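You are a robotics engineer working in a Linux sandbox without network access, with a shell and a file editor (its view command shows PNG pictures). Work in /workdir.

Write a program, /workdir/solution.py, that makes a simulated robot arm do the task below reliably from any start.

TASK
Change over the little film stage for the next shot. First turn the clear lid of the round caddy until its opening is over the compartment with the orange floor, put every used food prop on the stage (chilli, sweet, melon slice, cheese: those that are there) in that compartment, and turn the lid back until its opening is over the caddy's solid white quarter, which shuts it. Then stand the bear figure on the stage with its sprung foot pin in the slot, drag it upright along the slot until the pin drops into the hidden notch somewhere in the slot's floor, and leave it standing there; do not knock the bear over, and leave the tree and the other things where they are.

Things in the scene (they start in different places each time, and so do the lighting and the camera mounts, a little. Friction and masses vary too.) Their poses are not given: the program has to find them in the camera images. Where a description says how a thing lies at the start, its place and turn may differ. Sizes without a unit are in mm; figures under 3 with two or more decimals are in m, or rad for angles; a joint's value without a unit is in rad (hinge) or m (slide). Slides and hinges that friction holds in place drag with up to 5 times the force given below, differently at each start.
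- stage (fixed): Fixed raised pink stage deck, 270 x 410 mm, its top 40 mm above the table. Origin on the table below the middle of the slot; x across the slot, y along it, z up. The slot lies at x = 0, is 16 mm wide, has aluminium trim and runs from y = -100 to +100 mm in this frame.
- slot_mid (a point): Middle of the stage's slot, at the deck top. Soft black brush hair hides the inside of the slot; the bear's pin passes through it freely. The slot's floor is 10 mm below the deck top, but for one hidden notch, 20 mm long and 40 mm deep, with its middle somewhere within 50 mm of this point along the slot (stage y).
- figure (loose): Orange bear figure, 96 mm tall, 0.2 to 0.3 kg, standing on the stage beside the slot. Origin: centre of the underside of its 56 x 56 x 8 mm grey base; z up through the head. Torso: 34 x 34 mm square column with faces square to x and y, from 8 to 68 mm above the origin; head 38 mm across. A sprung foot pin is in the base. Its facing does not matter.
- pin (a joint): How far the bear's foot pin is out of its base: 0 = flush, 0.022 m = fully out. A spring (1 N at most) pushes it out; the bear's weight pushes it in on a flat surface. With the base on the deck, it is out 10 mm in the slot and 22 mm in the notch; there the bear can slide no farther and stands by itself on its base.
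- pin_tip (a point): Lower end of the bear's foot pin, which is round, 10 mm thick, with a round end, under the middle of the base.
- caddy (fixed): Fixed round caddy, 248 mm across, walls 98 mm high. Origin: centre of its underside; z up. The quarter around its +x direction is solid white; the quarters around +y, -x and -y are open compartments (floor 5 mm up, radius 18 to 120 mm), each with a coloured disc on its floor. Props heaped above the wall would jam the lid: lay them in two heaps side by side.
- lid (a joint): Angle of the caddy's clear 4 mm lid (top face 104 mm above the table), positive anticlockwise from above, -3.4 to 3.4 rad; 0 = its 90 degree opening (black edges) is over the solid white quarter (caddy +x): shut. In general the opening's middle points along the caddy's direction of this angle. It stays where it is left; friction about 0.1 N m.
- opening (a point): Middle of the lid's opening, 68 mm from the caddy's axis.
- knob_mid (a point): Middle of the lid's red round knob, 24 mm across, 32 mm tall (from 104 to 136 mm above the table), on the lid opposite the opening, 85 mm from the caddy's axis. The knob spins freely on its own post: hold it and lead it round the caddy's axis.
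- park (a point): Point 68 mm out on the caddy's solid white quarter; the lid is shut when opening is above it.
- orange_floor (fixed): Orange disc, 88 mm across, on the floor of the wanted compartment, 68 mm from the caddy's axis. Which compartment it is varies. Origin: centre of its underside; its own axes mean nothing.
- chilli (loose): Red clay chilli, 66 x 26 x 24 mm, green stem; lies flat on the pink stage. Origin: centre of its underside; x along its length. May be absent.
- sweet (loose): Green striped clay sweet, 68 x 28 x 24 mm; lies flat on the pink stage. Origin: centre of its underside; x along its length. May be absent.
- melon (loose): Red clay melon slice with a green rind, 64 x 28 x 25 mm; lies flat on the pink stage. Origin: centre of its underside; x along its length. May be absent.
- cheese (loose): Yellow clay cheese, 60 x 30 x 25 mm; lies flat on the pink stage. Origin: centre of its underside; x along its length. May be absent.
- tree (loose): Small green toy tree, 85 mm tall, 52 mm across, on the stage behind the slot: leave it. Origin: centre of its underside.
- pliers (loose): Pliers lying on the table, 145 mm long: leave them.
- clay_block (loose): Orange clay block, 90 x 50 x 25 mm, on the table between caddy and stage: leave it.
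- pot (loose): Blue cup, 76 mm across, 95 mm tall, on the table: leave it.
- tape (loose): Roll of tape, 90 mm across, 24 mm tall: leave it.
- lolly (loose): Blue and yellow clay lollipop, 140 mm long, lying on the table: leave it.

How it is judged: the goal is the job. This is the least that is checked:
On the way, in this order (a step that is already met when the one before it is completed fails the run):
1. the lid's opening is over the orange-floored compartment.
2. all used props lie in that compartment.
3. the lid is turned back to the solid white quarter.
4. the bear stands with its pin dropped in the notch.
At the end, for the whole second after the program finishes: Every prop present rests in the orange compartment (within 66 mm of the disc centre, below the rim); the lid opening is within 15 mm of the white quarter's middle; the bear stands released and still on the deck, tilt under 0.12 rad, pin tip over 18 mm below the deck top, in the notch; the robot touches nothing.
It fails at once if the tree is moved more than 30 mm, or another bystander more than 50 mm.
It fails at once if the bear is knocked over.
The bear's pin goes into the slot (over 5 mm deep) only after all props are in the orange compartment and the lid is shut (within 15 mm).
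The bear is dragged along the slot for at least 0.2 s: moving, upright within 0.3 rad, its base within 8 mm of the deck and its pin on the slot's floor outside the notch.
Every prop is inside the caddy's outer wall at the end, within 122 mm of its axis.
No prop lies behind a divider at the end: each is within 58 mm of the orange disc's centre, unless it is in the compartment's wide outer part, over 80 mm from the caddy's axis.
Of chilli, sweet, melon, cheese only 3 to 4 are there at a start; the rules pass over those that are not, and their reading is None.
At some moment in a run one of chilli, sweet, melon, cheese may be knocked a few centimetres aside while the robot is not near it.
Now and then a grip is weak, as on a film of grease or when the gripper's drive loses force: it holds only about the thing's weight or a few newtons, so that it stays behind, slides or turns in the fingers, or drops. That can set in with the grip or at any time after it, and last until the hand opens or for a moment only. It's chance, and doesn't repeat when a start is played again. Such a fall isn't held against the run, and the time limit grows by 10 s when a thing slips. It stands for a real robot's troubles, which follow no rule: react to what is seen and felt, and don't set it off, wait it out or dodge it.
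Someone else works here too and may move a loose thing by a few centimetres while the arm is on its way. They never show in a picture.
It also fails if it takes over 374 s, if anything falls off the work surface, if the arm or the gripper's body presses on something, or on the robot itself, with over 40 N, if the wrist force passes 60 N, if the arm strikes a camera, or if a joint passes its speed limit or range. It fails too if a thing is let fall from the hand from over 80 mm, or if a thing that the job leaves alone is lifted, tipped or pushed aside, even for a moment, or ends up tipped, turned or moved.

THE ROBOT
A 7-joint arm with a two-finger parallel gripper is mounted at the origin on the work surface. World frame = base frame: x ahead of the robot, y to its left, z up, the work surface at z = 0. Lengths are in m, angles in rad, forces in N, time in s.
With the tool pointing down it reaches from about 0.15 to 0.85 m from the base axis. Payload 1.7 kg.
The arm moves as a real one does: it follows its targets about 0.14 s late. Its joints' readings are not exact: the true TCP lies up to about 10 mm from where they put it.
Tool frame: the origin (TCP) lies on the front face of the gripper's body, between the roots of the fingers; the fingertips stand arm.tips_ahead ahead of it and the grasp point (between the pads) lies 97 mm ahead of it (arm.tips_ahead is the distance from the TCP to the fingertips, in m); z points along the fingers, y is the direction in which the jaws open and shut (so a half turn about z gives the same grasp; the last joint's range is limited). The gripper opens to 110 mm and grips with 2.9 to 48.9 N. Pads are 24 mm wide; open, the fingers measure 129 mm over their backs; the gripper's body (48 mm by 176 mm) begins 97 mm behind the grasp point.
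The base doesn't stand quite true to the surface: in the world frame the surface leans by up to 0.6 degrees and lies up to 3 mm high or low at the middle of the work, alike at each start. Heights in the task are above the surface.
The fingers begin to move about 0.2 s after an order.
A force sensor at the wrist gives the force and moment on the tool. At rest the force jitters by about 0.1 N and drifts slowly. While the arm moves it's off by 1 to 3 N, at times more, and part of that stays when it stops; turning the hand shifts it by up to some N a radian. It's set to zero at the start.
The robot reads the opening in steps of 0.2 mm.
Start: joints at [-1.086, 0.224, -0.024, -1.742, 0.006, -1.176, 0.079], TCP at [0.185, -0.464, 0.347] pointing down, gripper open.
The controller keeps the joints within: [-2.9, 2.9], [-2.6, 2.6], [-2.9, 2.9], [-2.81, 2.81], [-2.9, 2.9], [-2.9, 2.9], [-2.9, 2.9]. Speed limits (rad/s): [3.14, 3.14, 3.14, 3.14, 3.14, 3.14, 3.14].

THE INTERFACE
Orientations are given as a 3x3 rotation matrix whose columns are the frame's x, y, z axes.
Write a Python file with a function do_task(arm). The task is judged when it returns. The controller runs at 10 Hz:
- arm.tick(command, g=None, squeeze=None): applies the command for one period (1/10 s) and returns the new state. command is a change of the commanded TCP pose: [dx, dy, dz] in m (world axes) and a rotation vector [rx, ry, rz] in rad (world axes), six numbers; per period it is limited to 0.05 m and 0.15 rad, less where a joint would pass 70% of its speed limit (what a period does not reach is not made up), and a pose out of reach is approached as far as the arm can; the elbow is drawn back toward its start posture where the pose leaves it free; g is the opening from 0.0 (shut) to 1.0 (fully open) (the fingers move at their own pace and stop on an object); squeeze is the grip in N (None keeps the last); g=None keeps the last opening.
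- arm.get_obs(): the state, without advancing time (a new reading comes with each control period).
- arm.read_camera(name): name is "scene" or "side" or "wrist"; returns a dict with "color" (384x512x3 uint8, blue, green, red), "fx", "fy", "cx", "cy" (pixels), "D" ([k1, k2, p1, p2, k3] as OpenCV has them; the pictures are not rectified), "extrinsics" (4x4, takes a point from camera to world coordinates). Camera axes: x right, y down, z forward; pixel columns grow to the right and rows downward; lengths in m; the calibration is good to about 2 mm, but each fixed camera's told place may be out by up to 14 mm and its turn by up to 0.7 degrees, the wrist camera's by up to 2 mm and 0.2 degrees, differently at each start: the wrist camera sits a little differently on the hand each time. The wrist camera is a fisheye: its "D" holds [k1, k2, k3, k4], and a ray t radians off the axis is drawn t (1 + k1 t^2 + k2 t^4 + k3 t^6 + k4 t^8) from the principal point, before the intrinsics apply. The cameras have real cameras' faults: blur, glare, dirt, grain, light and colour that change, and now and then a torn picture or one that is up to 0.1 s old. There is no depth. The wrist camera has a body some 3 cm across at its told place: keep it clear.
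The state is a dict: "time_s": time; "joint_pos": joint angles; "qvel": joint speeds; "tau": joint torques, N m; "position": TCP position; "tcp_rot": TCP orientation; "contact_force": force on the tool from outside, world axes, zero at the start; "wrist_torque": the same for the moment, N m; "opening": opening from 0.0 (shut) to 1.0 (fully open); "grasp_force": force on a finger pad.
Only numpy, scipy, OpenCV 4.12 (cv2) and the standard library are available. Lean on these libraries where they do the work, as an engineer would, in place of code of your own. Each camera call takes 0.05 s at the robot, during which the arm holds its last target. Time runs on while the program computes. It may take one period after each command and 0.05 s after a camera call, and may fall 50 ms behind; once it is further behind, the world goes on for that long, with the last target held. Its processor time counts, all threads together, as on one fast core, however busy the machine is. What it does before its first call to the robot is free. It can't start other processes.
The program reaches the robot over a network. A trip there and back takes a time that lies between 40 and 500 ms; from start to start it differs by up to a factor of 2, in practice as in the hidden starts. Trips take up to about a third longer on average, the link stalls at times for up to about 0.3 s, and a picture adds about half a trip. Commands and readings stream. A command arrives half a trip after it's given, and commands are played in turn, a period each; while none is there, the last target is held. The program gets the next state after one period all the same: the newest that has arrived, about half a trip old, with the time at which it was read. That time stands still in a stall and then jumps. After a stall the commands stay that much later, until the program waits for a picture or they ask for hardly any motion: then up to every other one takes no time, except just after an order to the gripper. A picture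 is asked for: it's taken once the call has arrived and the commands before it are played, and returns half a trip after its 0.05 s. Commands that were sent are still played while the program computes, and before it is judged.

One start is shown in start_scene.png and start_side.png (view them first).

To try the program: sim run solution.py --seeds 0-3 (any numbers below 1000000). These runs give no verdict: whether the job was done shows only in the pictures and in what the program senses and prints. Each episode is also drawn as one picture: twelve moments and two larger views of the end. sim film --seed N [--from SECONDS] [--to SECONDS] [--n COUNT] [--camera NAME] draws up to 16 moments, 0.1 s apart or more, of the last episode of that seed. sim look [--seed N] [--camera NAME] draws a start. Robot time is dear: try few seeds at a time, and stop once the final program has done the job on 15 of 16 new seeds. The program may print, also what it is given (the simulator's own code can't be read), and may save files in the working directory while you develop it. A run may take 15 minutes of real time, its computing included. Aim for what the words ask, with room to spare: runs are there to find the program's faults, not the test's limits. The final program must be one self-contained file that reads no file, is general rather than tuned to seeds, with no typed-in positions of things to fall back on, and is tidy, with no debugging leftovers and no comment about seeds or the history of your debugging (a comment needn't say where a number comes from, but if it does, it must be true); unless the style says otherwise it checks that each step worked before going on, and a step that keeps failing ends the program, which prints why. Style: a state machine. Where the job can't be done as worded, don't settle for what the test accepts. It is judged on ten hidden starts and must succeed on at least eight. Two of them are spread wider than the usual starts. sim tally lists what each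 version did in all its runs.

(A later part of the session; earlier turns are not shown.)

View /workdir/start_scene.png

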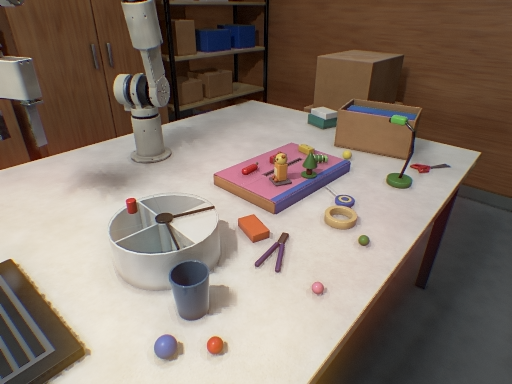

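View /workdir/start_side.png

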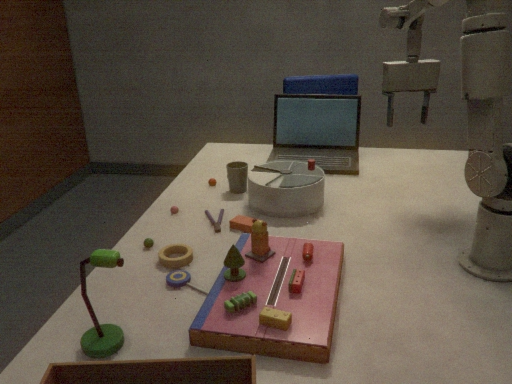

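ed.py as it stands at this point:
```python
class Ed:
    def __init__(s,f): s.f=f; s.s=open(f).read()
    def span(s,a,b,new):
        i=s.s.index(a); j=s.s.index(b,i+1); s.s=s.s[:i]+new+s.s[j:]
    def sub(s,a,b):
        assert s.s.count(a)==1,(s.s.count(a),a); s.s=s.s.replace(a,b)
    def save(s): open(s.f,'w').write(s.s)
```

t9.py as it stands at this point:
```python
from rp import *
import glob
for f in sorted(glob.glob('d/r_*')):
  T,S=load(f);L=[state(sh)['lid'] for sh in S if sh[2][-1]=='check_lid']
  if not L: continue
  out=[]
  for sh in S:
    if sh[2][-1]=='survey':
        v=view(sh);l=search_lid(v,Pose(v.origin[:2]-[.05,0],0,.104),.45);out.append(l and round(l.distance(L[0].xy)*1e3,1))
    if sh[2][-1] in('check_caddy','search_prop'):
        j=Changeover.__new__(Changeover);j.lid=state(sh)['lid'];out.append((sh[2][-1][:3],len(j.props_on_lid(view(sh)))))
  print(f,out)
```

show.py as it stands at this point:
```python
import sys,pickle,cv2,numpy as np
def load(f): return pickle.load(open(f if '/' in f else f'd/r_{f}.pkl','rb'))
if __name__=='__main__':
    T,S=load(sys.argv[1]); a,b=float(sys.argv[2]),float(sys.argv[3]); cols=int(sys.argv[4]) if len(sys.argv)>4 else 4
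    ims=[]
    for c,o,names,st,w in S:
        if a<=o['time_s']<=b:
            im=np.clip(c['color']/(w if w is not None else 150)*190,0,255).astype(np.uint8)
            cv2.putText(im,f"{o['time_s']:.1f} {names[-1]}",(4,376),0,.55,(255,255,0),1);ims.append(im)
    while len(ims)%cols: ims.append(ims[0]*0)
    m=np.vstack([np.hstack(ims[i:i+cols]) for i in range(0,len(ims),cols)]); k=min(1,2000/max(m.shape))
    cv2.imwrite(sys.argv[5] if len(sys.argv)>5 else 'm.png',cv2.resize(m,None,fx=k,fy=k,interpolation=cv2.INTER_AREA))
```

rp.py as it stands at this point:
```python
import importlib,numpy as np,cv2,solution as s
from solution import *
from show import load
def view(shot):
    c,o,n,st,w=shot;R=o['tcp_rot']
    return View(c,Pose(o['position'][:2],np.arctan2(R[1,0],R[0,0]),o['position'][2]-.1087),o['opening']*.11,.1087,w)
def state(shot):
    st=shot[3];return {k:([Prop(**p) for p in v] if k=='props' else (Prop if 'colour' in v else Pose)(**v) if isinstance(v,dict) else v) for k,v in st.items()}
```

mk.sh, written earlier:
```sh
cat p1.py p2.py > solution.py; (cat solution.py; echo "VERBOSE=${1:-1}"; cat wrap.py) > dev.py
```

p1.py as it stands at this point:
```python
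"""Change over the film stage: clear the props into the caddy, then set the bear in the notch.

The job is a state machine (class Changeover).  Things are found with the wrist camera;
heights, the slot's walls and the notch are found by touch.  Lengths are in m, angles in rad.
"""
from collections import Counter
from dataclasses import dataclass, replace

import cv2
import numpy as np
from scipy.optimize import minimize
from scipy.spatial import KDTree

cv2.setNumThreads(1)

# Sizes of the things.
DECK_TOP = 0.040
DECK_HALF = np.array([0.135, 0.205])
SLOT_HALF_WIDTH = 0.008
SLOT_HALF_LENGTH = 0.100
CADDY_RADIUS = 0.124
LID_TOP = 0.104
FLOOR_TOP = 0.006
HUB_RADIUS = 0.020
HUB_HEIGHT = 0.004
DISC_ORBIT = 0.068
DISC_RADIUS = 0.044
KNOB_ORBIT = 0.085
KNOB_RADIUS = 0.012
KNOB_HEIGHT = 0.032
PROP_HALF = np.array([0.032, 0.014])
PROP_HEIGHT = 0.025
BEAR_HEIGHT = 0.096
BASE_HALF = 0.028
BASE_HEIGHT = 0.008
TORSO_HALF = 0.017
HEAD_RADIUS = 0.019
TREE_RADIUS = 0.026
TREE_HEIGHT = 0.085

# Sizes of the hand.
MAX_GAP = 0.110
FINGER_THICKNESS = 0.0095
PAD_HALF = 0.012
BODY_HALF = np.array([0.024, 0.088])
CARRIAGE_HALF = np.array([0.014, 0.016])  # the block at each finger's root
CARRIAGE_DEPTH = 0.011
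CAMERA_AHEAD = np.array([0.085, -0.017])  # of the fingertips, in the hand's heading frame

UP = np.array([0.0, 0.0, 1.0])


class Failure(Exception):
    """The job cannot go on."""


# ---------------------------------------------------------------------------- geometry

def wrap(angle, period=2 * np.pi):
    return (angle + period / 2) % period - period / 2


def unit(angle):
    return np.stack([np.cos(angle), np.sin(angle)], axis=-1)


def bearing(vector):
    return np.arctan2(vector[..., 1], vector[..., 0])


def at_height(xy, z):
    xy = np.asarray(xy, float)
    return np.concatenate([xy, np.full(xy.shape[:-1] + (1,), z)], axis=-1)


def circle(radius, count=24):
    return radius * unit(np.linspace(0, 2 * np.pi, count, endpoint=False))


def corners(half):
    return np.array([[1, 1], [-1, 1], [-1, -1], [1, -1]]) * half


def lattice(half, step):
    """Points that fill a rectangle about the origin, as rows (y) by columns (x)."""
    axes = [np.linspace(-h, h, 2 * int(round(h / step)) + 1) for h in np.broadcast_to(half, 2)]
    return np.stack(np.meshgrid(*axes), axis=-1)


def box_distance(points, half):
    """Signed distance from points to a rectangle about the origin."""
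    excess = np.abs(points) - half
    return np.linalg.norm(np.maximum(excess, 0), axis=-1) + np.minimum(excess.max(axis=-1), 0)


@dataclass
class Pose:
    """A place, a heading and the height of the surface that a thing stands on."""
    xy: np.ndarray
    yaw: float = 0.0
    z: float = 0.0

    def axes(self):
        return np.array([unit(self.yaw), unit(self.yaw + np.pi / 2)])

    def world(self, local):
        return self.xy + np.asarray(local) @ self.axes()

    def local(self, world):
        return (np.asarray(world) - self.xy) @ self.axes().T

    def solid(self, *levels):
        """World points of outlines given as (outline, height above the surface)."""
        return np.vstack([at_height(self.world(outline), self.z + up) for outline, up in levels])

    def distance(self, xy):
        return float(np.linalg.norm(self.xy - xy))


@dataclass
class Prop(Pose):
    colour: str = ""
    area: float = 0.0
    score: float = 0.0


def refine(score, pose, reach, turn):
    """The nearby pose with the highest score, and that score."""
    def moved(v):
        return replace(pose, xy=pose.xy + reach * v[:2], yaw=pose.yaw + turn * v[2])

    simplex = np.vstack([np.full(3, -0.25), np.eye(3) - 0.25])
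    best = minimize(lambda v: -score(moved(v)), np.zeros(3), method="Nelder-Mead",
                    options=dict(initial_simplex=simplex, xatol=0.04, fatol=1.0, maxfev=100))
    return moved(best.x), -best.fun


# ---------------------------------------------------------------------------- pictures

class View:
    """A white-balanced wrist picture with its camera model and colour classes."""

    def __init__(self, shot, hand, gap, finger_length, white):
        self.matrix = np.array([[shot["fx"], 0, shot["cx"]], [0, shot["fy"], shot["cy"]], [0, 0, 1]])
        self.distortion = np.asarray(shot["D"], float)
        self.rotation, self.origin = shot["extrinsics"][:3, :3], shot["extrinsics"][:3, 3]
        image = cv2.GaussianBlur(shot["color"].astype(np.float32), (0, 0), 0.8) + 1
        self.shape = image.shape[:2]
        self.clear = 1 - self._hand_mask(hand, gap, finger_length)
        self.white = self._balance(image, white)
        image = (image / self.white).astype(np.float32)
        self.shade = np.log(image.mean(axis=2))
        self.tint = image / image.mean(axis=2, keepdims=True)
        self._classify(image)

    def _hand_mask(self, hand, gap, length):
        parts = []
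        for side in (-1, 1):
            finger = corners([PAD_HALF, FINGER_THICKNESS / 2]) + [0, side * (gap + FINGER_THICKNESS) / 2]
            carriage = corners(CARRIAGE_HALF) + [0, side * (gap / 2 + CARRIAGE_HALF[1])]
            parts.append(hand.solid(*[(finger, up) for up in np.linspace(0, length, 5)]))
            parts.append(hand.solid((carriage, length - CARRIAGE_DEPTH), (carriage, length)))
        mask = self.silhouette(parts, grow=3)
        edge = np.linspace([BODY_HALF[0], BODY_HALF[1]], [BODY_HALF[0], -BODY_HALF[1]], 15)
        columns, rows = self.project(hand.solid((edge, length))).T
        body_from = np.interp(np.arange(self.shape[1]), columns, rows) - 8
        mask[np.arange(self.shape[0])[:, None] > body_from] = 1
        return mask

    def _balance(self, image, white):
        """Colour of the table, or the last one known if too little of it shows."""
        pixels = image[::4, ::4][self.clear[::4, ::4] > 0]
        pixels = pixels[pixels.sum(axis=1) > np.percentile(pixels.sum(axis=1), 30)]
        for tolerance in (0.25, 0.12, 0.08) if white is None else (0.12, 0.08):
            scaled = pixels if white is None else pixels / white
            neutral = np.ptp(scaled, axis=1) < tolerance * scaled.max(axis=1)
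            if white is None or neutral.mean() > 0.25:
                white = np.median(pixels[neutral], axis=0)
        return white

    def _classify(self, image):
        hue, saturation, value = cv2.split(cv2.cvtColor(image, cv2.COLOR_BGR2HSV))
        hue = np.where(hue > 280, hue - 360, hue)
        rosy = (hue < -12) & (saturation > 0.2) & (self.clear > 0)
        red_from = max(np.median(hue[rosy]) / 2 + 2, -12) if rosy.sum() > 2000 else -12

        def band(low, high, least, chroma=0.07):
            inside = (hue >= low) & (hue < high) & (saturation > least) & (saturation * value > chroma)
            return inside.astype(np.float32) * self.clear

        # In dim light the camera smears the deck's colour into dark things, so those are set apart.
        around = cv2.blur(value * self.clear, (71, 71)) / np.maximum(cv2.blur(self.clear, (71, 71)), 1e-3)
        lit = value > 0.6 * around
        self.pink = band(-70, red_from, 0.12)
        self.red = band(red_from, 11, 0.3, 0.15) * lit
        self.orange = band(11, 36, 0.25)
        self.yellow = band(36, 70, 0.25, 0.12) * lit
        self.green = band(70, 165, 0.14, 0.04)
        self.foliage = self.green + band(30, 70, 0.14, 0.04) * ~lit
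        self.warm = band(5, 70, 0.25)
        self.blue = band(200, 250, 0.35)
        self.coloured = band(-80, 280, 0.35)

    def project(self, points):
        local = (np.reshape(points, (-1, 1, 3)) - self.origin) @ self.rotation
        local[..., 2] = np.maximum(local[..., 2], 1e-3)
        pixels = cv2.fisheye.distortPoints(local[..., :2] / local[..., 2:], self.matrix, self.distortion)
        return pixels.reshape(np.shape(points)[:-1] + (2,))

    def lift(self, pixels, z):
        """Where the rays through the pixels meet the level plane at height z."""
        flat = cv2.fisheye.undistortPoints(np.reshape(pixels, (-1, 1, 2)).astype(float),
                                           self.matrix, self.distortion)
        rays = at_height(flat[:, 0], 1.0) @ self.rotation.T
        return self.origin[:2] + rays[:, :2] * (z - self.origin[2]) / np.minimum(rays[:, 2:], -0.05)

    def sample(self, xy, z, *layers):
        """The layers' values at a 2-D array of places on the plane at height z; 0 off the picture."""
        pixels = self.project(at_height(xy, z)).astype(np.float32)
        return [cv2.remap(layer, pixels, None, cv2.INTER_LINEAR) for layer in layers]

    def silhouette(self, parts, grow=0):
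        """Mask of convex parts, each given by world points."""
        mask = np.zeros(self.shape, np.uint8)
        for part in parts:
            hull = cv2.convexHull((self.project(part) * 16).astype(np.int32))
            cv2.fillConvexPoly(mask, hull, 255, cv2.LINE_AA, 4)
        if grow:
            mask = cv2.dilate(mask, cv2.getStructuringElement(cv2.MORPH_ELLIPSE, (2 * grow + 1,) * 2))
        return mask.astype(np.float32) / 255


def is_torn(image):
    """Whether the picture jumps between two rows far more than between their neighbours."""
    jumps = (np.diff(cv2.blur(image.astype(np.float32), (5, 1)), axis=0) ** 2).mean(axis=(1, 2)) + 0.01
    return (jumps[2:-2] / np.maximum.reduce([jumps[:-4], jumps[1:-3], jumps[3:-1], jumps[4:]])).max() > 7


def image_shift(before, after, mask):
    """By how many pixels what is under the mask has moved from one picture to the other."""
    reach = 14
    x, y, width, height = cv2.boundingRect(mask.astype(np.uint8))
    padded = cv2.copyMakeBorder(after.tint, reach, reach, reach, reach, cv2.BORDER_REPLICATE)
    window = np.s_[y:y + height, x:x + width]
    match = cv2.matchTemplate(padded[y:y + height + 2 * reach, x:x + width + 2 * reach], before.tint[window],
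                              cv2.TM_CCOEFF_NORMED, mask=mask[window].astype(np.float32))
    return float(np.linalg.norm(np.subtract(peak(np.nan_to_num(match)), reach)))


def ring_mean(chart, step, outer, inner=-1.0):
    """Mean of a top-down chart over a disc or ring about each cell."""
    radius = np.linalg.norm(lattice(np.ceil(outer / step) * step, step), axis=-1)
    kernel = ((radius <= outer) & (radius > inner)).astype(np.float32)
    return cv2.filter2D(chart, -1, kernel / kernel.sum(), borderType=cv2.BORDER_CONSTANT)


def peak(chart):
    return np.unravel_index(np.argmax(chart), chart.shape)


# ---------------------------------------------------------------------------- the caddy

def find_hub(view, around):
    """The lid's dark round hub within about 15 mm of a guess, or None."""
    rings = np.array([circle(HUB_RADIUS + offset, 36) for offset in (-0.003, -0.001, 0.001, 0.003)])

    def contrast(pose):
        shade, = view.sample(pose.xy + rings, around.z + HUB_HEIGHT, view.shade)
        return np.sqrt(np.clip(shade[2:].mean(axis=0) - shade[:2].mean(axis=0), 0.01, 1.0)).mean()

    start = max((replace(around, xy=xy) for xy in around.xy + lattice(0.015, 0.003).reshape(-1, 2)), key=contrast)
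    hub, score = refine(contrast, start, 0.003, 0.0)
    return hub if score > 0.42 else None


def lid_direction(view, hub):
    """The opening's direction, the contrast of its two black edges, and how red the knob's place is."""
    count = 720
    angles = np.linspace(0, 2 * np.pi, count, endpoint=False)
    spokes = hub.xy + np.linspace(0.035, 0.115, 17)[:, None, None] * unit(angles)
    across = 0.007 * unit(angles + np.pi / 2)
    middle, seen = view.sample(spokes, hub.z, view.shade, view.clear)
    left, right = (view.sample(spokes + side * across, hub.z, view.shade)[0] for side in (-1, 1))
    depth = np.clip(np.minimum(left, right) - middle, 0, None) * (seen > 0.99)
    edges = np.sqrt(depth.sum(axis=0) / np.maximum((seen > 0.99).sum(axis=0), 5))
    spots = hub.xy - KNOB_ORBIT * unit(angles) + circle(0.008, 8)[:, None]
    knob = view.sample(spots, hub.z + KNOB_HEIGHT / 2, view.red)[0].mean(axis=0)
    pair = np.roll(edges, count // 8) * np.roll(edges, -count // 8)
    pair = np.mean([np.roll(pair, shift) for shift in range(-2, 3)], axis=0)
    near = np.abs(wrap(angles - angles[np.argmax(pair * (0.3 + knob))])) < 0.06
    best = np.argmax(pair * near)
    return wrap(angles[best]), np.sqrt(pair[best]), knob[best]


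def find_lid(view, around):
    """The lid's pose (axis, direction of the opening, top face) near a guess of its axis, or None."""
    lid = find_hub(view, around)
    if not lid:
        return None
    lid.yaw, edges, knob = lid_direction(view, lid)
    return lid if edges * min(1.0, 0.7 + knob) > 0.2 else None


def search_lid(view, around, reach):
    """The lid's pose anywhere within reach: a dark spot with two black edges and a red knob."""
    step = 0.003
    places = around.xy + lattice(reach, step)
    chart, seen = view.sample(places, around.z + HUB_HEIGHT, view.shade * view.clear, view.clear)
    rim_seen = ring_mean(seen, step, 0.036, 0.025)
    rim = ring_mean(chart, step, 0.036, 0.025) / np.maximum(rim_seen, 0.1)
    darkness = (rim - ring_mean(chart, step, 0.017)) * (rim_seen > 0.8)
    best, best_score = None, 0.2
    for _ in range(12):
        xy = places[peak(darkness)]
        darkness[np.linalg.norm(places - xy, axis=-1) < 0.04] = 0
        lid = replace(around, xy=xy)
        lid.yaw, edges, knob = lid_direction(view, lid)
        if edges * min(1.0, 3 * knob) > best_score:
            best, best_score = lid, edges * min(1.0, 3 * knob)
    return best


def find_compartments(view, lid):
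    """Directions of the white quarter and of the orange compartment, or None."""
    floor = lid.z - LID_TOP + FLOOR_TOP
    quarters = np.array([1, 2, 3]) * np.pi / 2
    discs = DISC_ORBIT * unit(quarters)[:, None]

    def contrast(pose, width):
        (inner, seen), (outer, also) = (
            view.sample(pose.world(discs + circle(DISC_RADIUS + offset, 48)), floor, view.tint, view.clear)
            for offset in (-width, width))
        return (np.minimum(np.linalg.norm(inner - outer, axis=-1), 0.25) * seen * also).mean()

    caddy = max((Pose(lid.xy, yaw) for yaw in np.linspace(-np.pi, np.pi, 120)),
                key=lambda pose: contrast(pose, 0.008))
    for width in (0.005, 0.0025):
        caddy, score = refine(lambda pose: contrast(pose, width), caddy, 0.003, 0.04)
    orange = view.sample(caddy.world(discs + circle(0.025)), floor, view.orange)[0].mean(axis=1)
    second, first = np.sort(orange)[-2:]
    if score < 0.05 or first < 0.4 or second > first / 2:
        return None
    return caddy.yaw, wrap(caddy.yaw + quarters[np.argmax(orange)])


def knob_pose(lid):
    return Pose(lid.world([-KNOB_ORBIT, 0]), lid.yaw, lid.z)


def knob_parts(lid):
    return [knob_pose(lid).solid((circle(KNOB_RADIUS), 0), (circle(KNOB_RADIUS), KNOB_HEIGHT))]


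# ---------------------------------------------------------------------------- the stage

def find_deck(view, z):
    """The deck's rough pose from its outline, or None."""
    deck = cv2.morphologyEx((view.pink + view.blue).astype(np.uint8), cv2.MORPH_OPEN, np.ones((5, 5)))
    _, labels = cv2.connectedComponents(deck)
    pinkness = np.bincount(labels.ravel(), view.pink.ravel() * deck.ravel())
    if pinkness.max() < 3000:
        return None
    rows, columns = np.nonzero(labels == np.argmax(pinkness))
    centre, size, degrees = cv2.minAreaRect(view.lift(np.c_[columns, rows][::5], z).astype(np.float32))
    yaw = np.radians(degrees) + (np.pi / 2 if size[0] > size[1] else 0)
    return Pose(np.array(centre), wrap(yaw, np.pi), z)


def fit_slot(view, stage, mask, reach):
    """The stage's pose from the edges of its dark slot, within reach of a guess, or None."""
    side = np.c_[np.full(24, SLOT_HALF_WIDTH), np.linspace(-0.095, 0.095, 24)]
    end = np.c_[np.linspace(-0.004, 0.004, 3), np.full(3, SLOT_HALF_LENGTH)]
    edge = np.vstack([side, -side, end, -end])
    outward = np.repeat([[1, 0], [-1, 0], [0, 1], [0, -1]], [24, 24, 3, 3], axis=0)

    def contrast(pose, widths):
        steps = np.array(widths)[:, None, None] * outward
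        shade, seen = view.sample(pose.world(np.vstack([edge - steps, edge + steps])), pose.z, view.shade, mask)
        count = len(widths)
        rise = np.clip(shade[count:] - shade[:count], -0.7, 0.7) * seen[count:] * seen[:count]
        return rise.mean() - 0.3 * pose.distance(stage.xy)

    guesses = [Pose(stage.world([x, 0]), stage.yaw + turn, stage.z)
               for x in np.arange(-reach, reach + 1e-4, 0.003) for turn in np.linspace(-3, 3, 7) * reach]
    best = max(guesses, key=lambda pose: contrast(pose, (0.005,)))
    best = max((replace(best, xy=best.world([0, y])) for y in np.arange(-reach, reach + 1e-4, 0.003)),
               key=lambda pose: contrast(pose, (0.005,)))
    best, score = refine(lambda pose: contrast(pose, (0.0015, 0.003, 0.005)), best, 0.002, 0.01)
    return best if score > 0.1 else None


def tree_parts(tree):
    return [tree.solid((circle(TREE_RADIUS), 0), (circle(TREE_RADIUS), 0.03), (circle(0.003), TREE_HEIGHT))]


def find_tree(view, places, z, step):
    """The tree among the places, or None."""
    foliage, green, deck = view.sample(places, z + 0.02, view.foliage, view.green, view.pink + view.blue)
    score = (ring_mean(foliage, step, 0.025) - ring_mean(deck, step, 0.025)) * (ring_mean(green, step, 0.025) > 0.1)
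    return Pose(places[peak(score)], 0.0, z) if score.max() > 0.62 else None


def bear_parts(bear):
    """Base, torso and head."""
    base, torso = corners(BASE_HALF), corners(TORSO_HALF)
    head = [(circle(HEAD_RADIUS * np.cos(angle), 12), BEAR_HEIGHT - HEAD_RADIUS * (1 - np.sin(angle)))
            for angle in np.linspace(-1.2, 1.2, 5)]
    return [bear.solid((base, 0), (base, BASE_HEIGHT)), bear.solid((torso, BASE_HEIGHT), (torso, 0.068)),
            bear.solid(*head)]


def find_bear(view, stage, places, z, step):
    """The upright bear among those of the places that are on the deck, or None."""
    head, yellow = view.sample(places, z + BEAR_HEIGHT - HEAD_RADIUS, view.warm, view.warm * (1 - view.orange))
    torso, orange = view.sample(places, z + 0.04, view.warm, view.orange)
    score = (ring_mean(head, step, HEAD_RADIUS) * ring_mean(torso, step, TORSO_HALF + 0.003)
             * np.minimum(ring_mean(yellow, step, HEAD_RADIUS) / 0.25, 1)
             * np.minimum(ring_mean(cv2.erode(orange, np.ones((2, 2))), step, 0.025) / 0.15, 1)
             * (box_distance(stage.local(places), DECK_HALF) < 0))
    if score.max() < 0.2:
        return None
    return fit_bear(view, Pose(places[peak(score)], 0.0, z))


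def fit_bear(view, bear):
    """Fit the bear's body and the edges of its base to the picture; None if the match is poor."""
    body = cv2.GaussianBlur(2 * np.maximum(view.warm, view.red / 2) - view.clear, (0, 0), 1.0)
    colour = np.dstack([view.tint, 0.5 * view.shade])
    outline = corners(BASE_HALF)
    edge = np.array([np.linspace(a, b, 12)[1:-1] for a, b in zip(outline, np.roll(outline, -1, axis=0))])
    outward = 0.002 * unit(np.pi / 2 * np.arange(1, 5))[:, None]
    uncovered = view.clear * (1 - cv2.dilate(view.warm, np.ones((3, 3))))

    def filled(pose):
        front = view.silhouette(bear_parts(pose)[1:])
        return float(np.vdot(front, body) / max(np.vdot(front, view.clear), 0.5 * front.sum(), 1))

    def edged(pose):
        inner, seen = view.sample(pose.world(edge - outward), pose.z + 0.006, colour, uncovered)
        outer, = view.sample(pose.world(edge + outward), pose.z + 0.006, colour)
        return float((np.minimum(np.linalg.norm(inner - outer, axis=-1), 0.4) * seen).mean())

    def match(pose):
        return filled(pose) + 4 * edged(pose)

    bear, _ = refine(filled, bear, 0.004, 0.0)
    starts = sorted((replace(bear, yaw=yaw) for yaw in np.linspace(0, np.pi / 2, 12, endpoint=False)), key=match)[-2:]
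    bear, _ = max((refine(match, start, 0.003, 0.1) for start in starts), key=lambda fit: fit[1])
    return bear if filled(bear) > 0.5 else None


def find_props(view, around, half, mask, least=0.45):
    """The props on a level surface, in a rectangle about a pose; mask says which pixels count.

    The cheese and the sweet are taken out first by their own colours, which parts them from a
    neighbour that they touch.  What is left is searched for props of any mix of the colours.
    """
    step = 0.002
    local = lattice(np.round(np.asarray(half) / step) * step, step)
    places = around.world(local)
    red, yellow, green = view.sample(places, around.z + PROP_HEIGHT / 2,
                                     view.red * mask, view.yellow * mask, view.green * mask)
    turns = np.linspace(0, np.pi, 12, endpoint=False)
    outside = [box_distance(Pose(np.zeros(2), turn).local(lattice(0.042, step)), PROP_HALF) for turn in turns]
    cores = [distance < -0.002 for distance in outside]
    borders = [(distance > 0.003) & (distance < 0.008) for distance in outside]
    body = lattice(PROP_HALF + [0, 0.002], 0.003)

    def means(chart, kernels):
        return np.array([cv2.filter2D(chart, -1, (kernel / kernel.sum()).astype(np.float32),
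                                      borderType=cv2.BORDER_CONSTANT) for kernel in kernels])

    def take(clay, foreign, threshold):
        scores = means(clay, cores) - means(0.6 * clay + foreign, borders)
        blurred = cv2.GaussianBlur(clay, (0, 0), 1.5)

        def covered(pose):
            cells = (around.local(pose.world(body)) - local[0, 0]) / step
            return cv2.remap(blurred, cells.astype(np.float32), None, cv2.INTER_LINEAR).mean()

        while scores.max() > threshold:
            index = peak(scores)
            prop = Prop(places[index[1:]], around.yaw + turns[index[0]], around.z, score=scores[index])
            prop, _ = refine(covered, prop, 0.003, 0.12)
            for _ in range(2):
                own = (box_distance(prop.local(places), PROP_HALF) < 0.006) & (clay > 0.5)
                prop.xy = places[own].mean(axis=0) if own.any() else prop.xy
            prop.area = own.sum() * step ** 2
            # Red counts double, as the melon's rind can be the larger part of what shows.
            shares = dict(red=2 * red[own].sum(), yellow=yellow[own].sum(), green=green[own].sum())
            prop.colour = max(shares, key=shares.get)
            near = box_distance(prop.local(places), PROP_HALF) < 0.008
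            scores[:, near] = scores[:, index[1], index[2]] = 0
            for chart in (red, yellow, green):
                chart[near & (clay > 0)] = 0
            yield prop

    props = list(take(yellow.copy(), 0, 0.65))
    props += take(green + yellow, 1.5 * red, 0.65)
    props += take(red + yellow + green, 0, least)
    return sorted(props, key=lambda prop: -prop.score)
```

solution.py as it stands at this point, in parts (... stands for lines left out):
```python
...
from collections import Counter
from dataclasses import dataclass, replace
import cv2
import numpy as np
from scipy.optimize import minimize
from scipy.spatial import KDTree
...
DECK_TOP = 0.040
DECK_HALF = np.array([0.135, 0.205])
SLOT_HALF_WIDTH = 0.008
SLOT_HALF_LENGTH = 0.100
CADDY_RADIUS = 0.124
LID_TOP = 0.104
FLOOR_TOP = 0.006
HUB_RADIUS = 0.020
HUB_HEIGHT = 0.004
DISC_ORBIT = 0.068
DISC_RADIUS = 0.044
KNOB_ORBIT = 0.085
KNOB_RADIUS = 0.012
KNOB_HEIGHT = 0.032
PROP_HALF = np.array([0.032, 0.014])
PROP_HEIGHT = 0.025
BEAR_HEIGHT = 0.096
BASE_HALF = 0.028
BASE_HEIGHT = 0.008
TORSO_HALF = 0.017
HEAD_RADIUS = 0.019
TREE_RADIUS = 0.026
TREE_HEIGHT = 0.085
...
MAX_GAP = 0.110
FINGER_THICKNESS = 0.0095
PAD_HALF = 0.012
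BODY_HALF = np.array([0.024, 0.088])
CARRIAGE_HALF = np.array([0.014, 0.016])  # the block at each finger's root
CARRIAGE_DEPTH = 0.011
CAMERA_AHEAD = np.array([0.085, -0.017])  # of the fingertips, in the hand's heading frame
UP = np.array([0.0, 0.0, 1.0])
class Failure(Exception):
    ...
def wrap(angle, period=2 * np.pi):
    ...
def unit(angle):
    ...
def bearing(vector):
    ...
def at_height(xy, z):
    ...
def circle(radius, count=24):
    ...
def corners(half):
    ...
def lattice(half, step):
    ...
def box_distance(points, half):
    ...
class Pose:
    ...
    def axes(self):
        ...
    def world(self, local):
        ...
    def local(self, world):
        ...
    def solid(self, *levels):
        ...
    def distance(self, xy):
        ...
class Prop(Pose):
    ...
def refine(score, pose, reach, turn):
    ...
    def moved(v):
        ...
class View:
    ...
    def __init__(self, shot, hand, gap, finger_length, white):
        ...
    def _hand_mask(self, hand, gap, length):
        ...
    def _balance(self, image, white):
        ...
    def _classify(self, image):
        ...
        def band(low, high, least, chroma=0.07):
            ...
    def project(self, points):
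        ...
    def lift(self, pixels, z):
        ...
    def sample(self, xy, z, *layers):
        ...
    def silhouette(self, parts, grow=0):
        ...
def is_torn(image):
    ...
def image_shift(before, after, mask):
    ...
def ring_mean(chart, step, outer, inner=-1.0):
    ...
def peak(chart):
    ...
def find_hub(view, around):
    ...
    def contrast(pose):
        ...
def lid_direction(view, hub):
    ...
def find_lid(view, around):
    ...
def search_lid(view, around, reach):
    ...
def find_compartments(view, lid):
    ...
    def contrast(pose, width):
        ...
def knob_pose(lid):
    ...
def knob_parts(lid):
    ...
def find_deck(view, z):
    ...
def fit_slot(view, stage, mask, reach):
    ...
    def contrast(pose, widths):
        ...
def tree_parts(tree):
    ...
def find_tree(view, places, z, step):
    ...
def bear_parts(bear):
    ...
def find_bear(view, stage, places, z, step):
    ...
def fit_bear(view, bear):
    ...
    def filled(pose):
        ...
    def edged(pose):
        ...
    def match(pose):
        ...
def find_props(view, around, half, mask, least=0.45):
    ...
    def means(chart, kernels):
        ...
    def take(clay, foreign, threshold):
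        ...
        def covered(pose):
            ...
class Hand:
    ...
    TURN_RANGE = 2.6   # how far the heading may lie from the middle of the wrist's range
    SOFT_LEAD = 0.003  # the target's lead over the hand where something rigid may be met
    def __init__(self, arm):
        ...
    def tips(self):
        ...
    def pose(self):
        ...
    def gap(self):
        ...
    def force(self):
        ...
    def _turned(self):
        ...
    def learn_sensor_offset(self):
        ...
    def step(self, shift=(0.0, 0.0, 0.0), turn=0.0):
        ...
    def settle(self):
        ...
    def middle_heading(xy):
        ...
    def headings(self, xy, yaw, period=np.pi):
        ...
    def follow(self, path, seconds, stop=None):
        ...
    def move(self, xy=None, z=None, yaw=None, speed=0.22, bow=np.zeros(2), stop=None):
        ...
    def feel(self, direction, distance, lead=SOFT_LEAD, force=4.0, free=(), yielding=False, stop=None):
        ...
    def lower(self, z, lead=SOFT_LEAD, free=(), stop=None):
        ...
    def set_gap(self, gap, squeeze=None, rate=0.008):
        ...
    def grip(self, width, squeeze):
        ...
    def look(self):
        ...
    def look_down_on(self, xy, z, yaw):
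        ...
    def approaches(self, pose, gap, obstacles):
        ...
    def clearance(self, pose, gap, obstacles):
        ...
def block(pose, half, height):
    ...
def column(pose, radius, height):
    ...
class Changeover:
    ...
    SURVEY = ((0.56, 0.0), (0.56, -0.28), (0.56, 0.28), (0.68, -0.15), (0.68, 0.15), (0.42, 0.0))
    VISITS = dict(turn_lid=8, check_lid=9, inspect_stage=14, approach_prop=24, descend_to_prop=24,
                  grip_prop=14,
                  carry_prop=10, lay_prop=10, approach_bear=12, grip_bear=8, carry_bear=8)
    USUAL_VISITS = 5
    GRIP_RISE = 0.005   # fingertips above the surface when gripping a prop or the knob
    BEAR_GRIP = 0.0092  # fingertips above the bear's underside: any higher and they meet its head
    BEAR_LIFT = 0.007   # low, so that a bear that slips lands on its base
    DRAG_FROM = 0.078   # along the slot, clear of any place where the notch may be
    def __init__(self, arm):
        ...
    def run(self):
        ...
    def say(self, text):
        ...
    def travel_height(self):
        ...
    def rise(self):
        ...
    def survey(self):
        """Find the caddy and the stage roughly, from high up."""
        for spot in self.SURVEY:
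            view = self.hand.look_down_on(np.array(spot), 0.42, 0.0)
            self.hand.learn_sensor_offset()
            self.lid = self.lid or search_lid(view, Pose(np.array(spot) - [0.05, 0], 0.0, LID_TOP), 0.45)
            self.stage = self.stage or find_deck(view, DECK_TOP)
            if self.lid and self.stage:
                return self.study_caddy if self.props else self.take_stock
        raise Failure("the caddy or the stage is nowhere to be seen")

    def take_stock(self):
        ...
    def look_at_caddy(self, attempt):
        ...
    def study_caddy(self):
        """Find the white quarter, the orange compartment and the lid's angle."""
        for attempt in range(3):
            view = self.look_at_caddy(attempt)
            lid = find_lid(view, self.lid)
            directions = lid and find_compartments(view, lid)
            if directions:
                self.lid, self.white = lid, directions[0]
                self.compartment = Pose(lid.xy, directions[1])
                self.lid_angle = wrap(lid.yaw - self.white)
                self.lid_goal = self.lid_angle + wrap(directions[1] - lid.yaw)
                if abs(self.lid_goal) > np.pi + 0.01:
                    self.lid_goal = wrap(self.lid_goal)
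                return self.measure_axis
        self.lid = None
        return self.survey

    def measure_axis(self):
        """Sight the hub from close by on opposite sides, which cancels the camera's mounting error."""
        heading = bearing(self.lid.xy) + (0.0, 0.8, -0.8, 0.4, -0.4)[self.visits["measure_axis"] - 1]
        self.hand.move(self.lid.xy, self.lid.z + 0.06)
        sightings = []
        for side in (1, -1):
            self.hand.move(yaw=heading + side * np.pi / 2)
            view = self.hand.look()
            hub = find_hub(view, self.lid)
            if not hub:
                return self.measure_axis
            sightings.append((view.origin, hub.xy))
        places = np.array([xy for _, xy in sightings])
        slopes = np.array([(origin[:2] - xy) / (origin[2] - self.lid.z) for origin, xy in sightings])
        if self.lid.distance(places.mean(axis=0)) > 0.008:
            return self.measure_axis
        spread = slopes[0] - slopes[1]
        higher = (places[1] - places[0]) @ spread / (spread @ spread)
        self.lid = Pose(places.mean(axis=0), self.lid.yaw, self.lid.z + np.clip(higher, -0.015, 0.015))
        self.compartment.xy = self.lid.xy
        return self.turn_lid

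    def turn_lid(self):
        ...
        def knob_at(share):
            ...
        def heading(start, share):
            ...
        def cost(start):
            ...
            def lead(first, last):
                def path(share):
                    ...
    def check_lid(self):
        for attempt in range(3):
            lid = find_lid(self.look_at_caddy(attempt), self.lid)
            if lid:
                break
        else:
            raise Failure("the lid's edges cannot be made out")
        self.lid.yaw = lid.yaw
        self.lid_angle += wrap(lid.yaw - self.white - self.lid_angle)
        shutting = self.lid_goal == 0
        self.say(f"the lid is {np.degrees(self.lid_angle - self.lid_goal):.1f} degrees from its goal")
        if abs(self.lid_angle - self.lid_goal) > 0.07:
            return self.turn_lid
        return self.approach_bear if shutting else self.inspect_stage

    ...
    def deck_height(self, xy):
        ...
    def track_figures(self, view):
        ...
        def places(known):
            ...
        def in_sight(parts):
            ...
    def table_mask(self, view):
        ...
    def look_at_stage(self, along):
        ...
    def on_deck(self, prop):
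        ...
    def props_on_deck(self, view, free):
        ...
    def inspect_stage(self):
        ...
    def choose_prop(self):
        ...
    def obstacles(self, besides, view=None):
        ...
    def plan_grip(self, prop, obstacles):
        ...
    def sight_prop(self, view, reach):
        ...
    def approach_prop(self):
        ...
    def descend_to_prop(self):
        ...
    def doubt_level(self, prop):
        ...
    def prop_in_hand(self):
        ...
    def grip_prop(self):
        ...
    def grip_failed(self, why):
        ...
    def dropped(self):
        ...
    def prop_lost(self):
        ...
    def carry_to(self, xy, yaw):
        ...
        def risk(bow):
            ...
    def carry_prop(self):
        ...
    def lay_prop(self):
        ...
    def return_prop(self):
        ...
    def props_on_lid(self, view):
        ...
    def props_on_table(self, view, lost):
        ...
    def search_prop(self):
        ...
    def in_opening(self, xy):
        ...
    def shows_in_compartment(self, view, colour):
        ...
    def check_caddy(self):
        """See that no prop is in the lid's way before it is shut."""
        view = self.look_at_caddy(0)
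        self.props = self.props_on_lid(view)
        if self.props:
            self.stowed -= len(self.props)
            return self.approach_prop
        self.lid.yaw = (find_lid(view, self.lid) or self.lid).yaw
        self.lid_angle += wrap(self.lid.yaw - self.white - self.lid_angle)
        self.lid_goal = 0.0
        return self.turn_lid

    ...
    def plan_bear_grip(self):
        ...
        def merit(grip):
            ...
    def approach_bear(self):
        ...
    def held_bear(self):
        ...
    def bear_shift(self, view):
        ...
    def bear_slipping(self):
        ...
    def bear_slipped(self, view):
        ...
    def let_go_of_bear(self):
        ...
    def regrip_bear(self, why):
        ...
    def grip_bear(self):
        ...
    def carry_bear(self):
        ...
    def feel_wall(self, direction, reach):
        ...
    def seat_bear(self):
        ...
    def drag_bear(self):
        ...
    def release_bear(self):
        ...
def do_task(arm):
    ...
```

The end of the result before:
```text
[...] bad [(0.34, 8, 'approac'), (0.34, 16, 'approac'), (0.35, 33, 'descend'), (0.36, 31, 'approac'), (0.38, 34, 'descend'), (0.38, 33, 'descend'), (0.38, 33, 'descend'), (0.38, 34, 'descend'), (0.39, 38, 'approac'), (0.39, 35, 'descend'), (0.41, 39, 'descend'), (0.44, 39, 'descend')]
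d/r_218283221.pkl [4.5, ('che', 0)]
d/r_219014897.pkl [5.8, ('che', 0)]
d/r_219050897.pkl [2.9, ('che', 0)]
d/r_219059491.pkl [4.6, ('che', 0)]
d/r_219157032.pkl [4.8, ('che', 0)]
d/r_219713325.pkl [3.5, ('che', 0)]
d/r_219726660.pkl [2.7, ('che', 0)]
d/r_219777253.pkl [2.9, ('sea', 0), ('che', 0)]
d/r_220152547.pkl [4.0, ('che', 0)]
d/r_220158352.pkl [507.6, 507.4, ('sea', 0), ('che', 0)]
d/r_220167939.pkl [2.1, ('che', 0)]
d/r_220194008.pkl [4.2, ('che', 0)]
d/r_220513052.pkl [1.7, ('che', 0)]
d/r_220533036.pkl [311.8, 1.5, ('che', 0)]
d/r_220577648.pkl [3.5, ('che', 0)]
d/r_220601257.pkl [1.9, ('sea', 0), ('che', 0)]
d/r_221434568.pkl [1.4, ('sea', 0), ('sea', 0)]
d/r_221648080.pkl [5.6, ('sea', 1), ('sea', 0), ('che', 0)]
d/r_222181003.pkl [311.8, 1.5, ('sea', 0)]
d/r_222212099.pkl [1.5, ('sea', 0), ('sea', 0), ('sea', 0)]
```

```bash
cd /workdir; python3 - <<'E'
from ed import Ed
e=Ed('p1.py')
e.span("def find_hub","    rings =",'''def find_hub(view, around, reach):
    """The lid's dark round hub within reach of a guess, or None."""
''')
e.sub("lattice(0.015, 0.003).reshape","lattice(reach, 0.003).reshape")
e.sub("return hub if score > 0.42 else None","return hub if score > 0.36 and hub.distance(around.xy) < reach + 0.002 else None")
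e.sub("def find_lid(view, around):","def find_lid(view, around, reach):")
e.sub("lid = find_hub(view, around)","lid = find_hub(view, around, reach)")
e.sub("a dark spot with two black edges and a red knob.","a dark spot with two black edges, off the deck,\n    with a red knob or coloured discs about it.")
e.sub("""        if edges * min(1.0, 3 * knob) > best_score:
            best, best_score = lid, edges * min(1.0, 3 * knob)
""","""        about = xy + np.array([circle(radius, 48) for radius in (0.04, 0.06, 0.08, 0.1)])
        pink, discs = (layer.mean() for layer in view.sample(about, around.z, view.pink, view.discs))
        score = edges * min(1.0, 2 * knob + 6 * discs) * (pink < 0.1)
        if score > best_score:
            best, best_score = lid, score
""")
e.sub("        self.coloured = band(-80, 280, 0.35)\n","        self.discs = self.orange + band(150, 195, 0.25) + band(245, 280, 0.2)\n        self.coloured = band(-80, 280, 0.32)\n")
e.save()
e=Ed('p2.py')
e.sub("            lid = find_lid(view, self.lid)\n","            lid = find_lid(view, self.lid, 0.018)\n")
e.sub("find_lid(self.look_at_caddy(attempt), self.lid)","find_lid(self.look_at_caddy(attempt), self.lid, 0.006)")
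e.sub("(find_lid(view, self.lid) or","(find_lid(view, self.lid, 0.006) or")
e.sub("find_hub(view, self.lid)","find_hub(view, self.lid, 0.012)")
e.sub("        for spot in self.SURVEY:\n","        for spot in self.SURVEY[self.visits[\"survey\"] - 1:]:\n")
e.save()
E
sh mk.sh; python3 t9.py | cut -c1-50; python3 show.py 220158352 0 13 3;python3 show.py 220533036 0 13 3 m2.png; python3 - <<'E'
from rp import *
import glob,pickle
for f in sorted(glob.glob('d/ex2*'))+glob.glob('d/ex1*'):
    o=pickle.load(open(f,'rb'));out=[]
    for n,c,s in o[2:]:
        v=view((c,s,0,0,None));l=search_lid(v,Pose(v.origin[:2]-[.05,0],0,.104),.45);out.append(l and tuple(l.xy.round(2).tolist()))
    print(out)
E
```

View /workdir/m.png

View /workdir/m2.png

```text
d/r_218283221.pkl [4.5, ('che', 0)]
d/r_219014897.pkl [5.8, ('che', 0)]
d/r_219050897.pkl [2.9, ('che', 0)]
d/r_219059491.pkl [4.6, ('che', 0)]
d/r_219157032.pkl [4.8, ('che', 0)]
d/r_219713325.pkl [3.5, ('che', 0)]
d/r_219726660.pkl [2.7, ('che', 0)]
d/r_219777253.pkl [2.9, ('sea', 0), ('che', 0)]
d/r_220152547.pkl [4.0, ('che', 0)]
d/r_220158352.pkl [None, None, ('sea', 0), ('che',
d/r_220167939.pkl [2.1, ('che', 0)]
d/r_220194008.pkl [4.2, ('che', 0)]
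d/r_220513052.pkl [1.7, ('che', 0)]
d/r_220533036.pkl [None, 1.5, ('che', 0)]
d/r_220577648.pkl [3.5, ('che', 0)]
d/r_220601257.pkl [1.9, ('sea', 0), ('che', 0)]
d/r_221434568.pkl [1.4, ('sea', 0), ('sea', 0)]
d/r_221648080.pkl [5.6, ('sea', 1), ('sea', 0), ('
d/r_222181003.pkl [None, 1.5, ('sea', 0)]
d/r_222212099.pkl [1.5, ('sea', 0), ('sea', 0), ('
[(0.54, -0.18), (0.54, -0.18), (0.54, -0.17), None]
[(0.41, -0.31), (0.41, -0.31), None, None]
[(0.45, -0.38), (0.45, -0.37), None, None]
[(0.57, -0.3), (0.57, -0.29), None, None]
[(0.52, -0.25), (0.52, -0.24), None, None]
[(0.51, -0.26), (0.51, -0.25), None, None]
[None, (0.46, -0.33), None, None]
[None, (0.58, -0.25), None, None]
[(0.41, -0.24), (0.41, -0.25), (0.41, -0.25), (0.41, -0.25), None, None]
```

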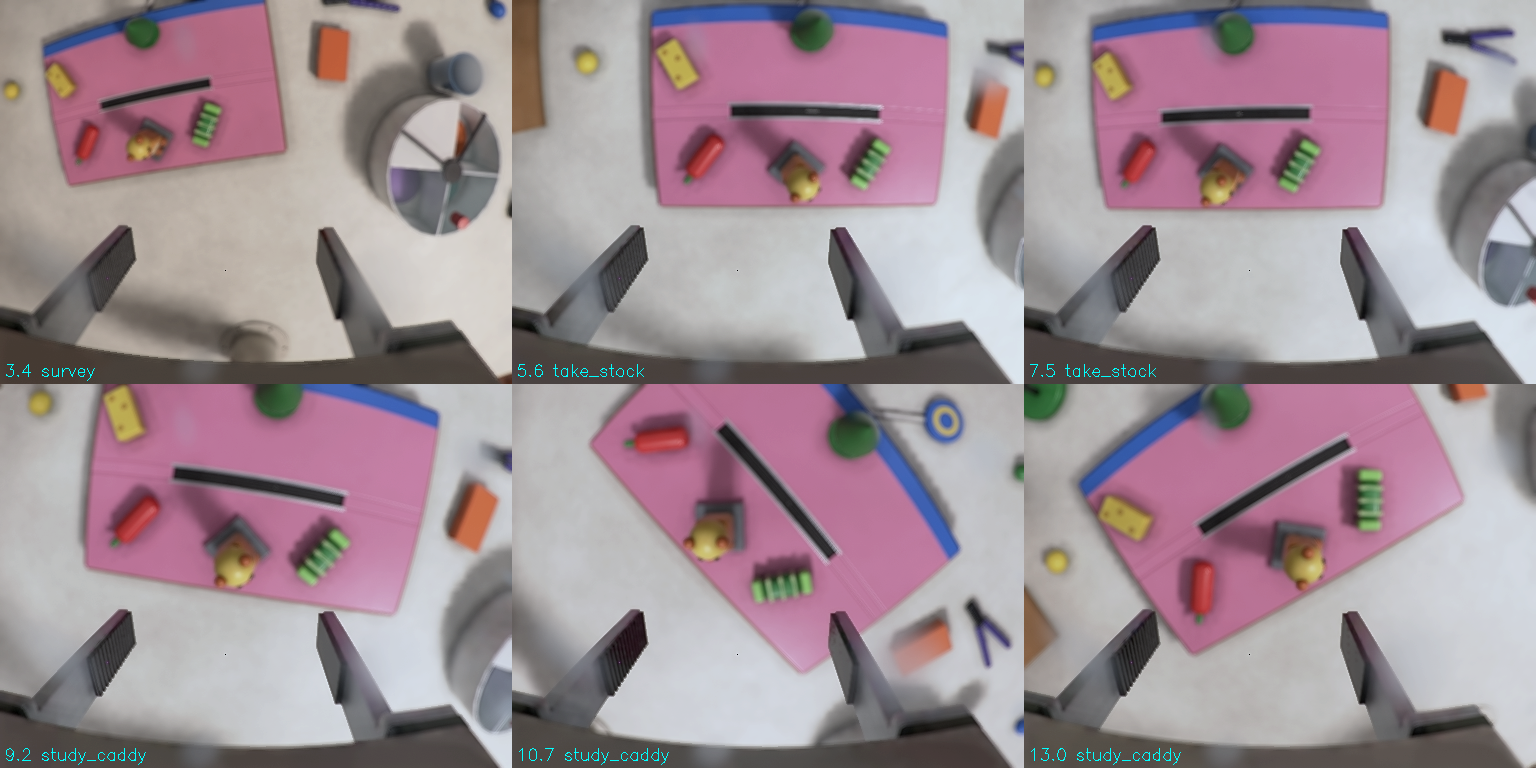

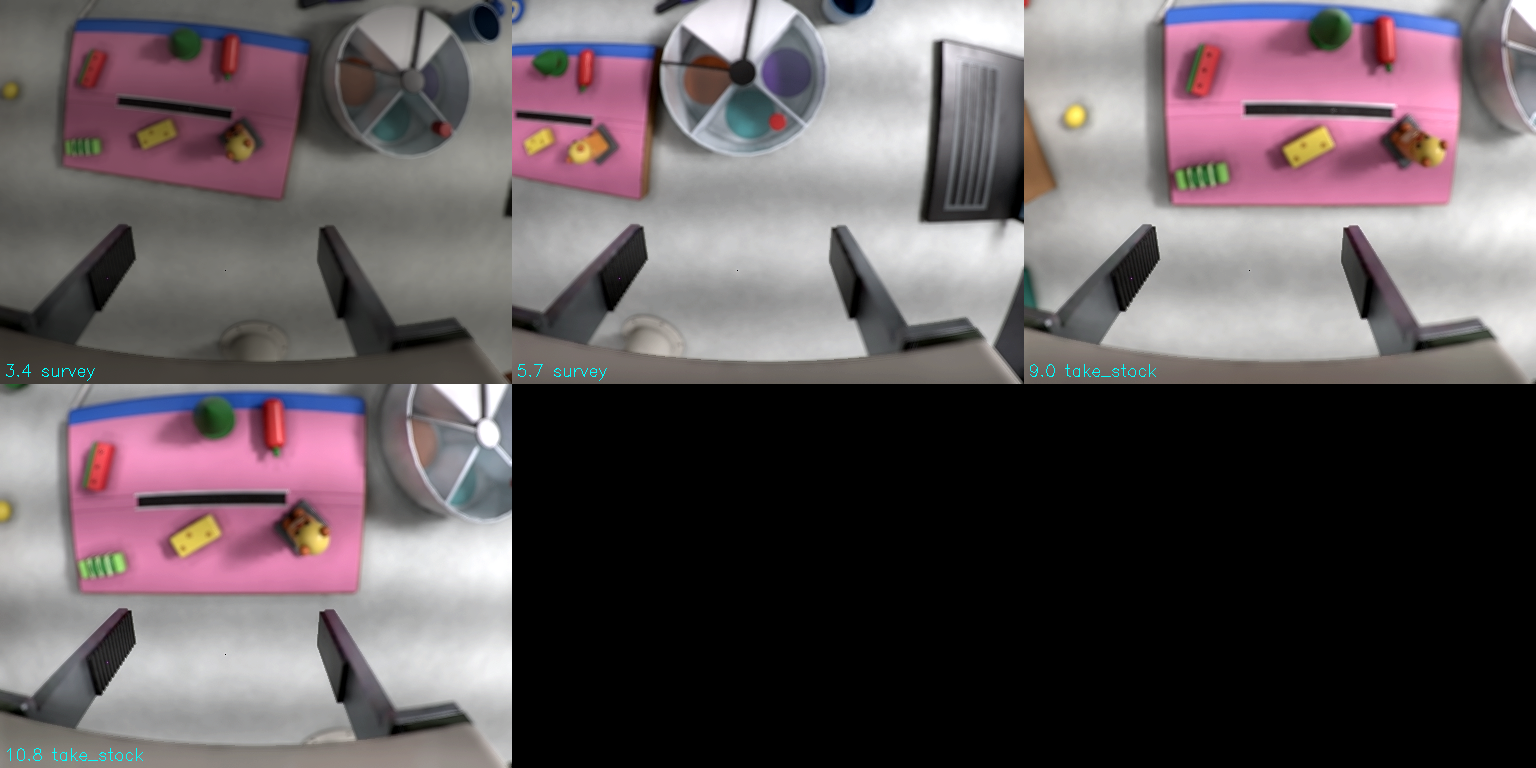

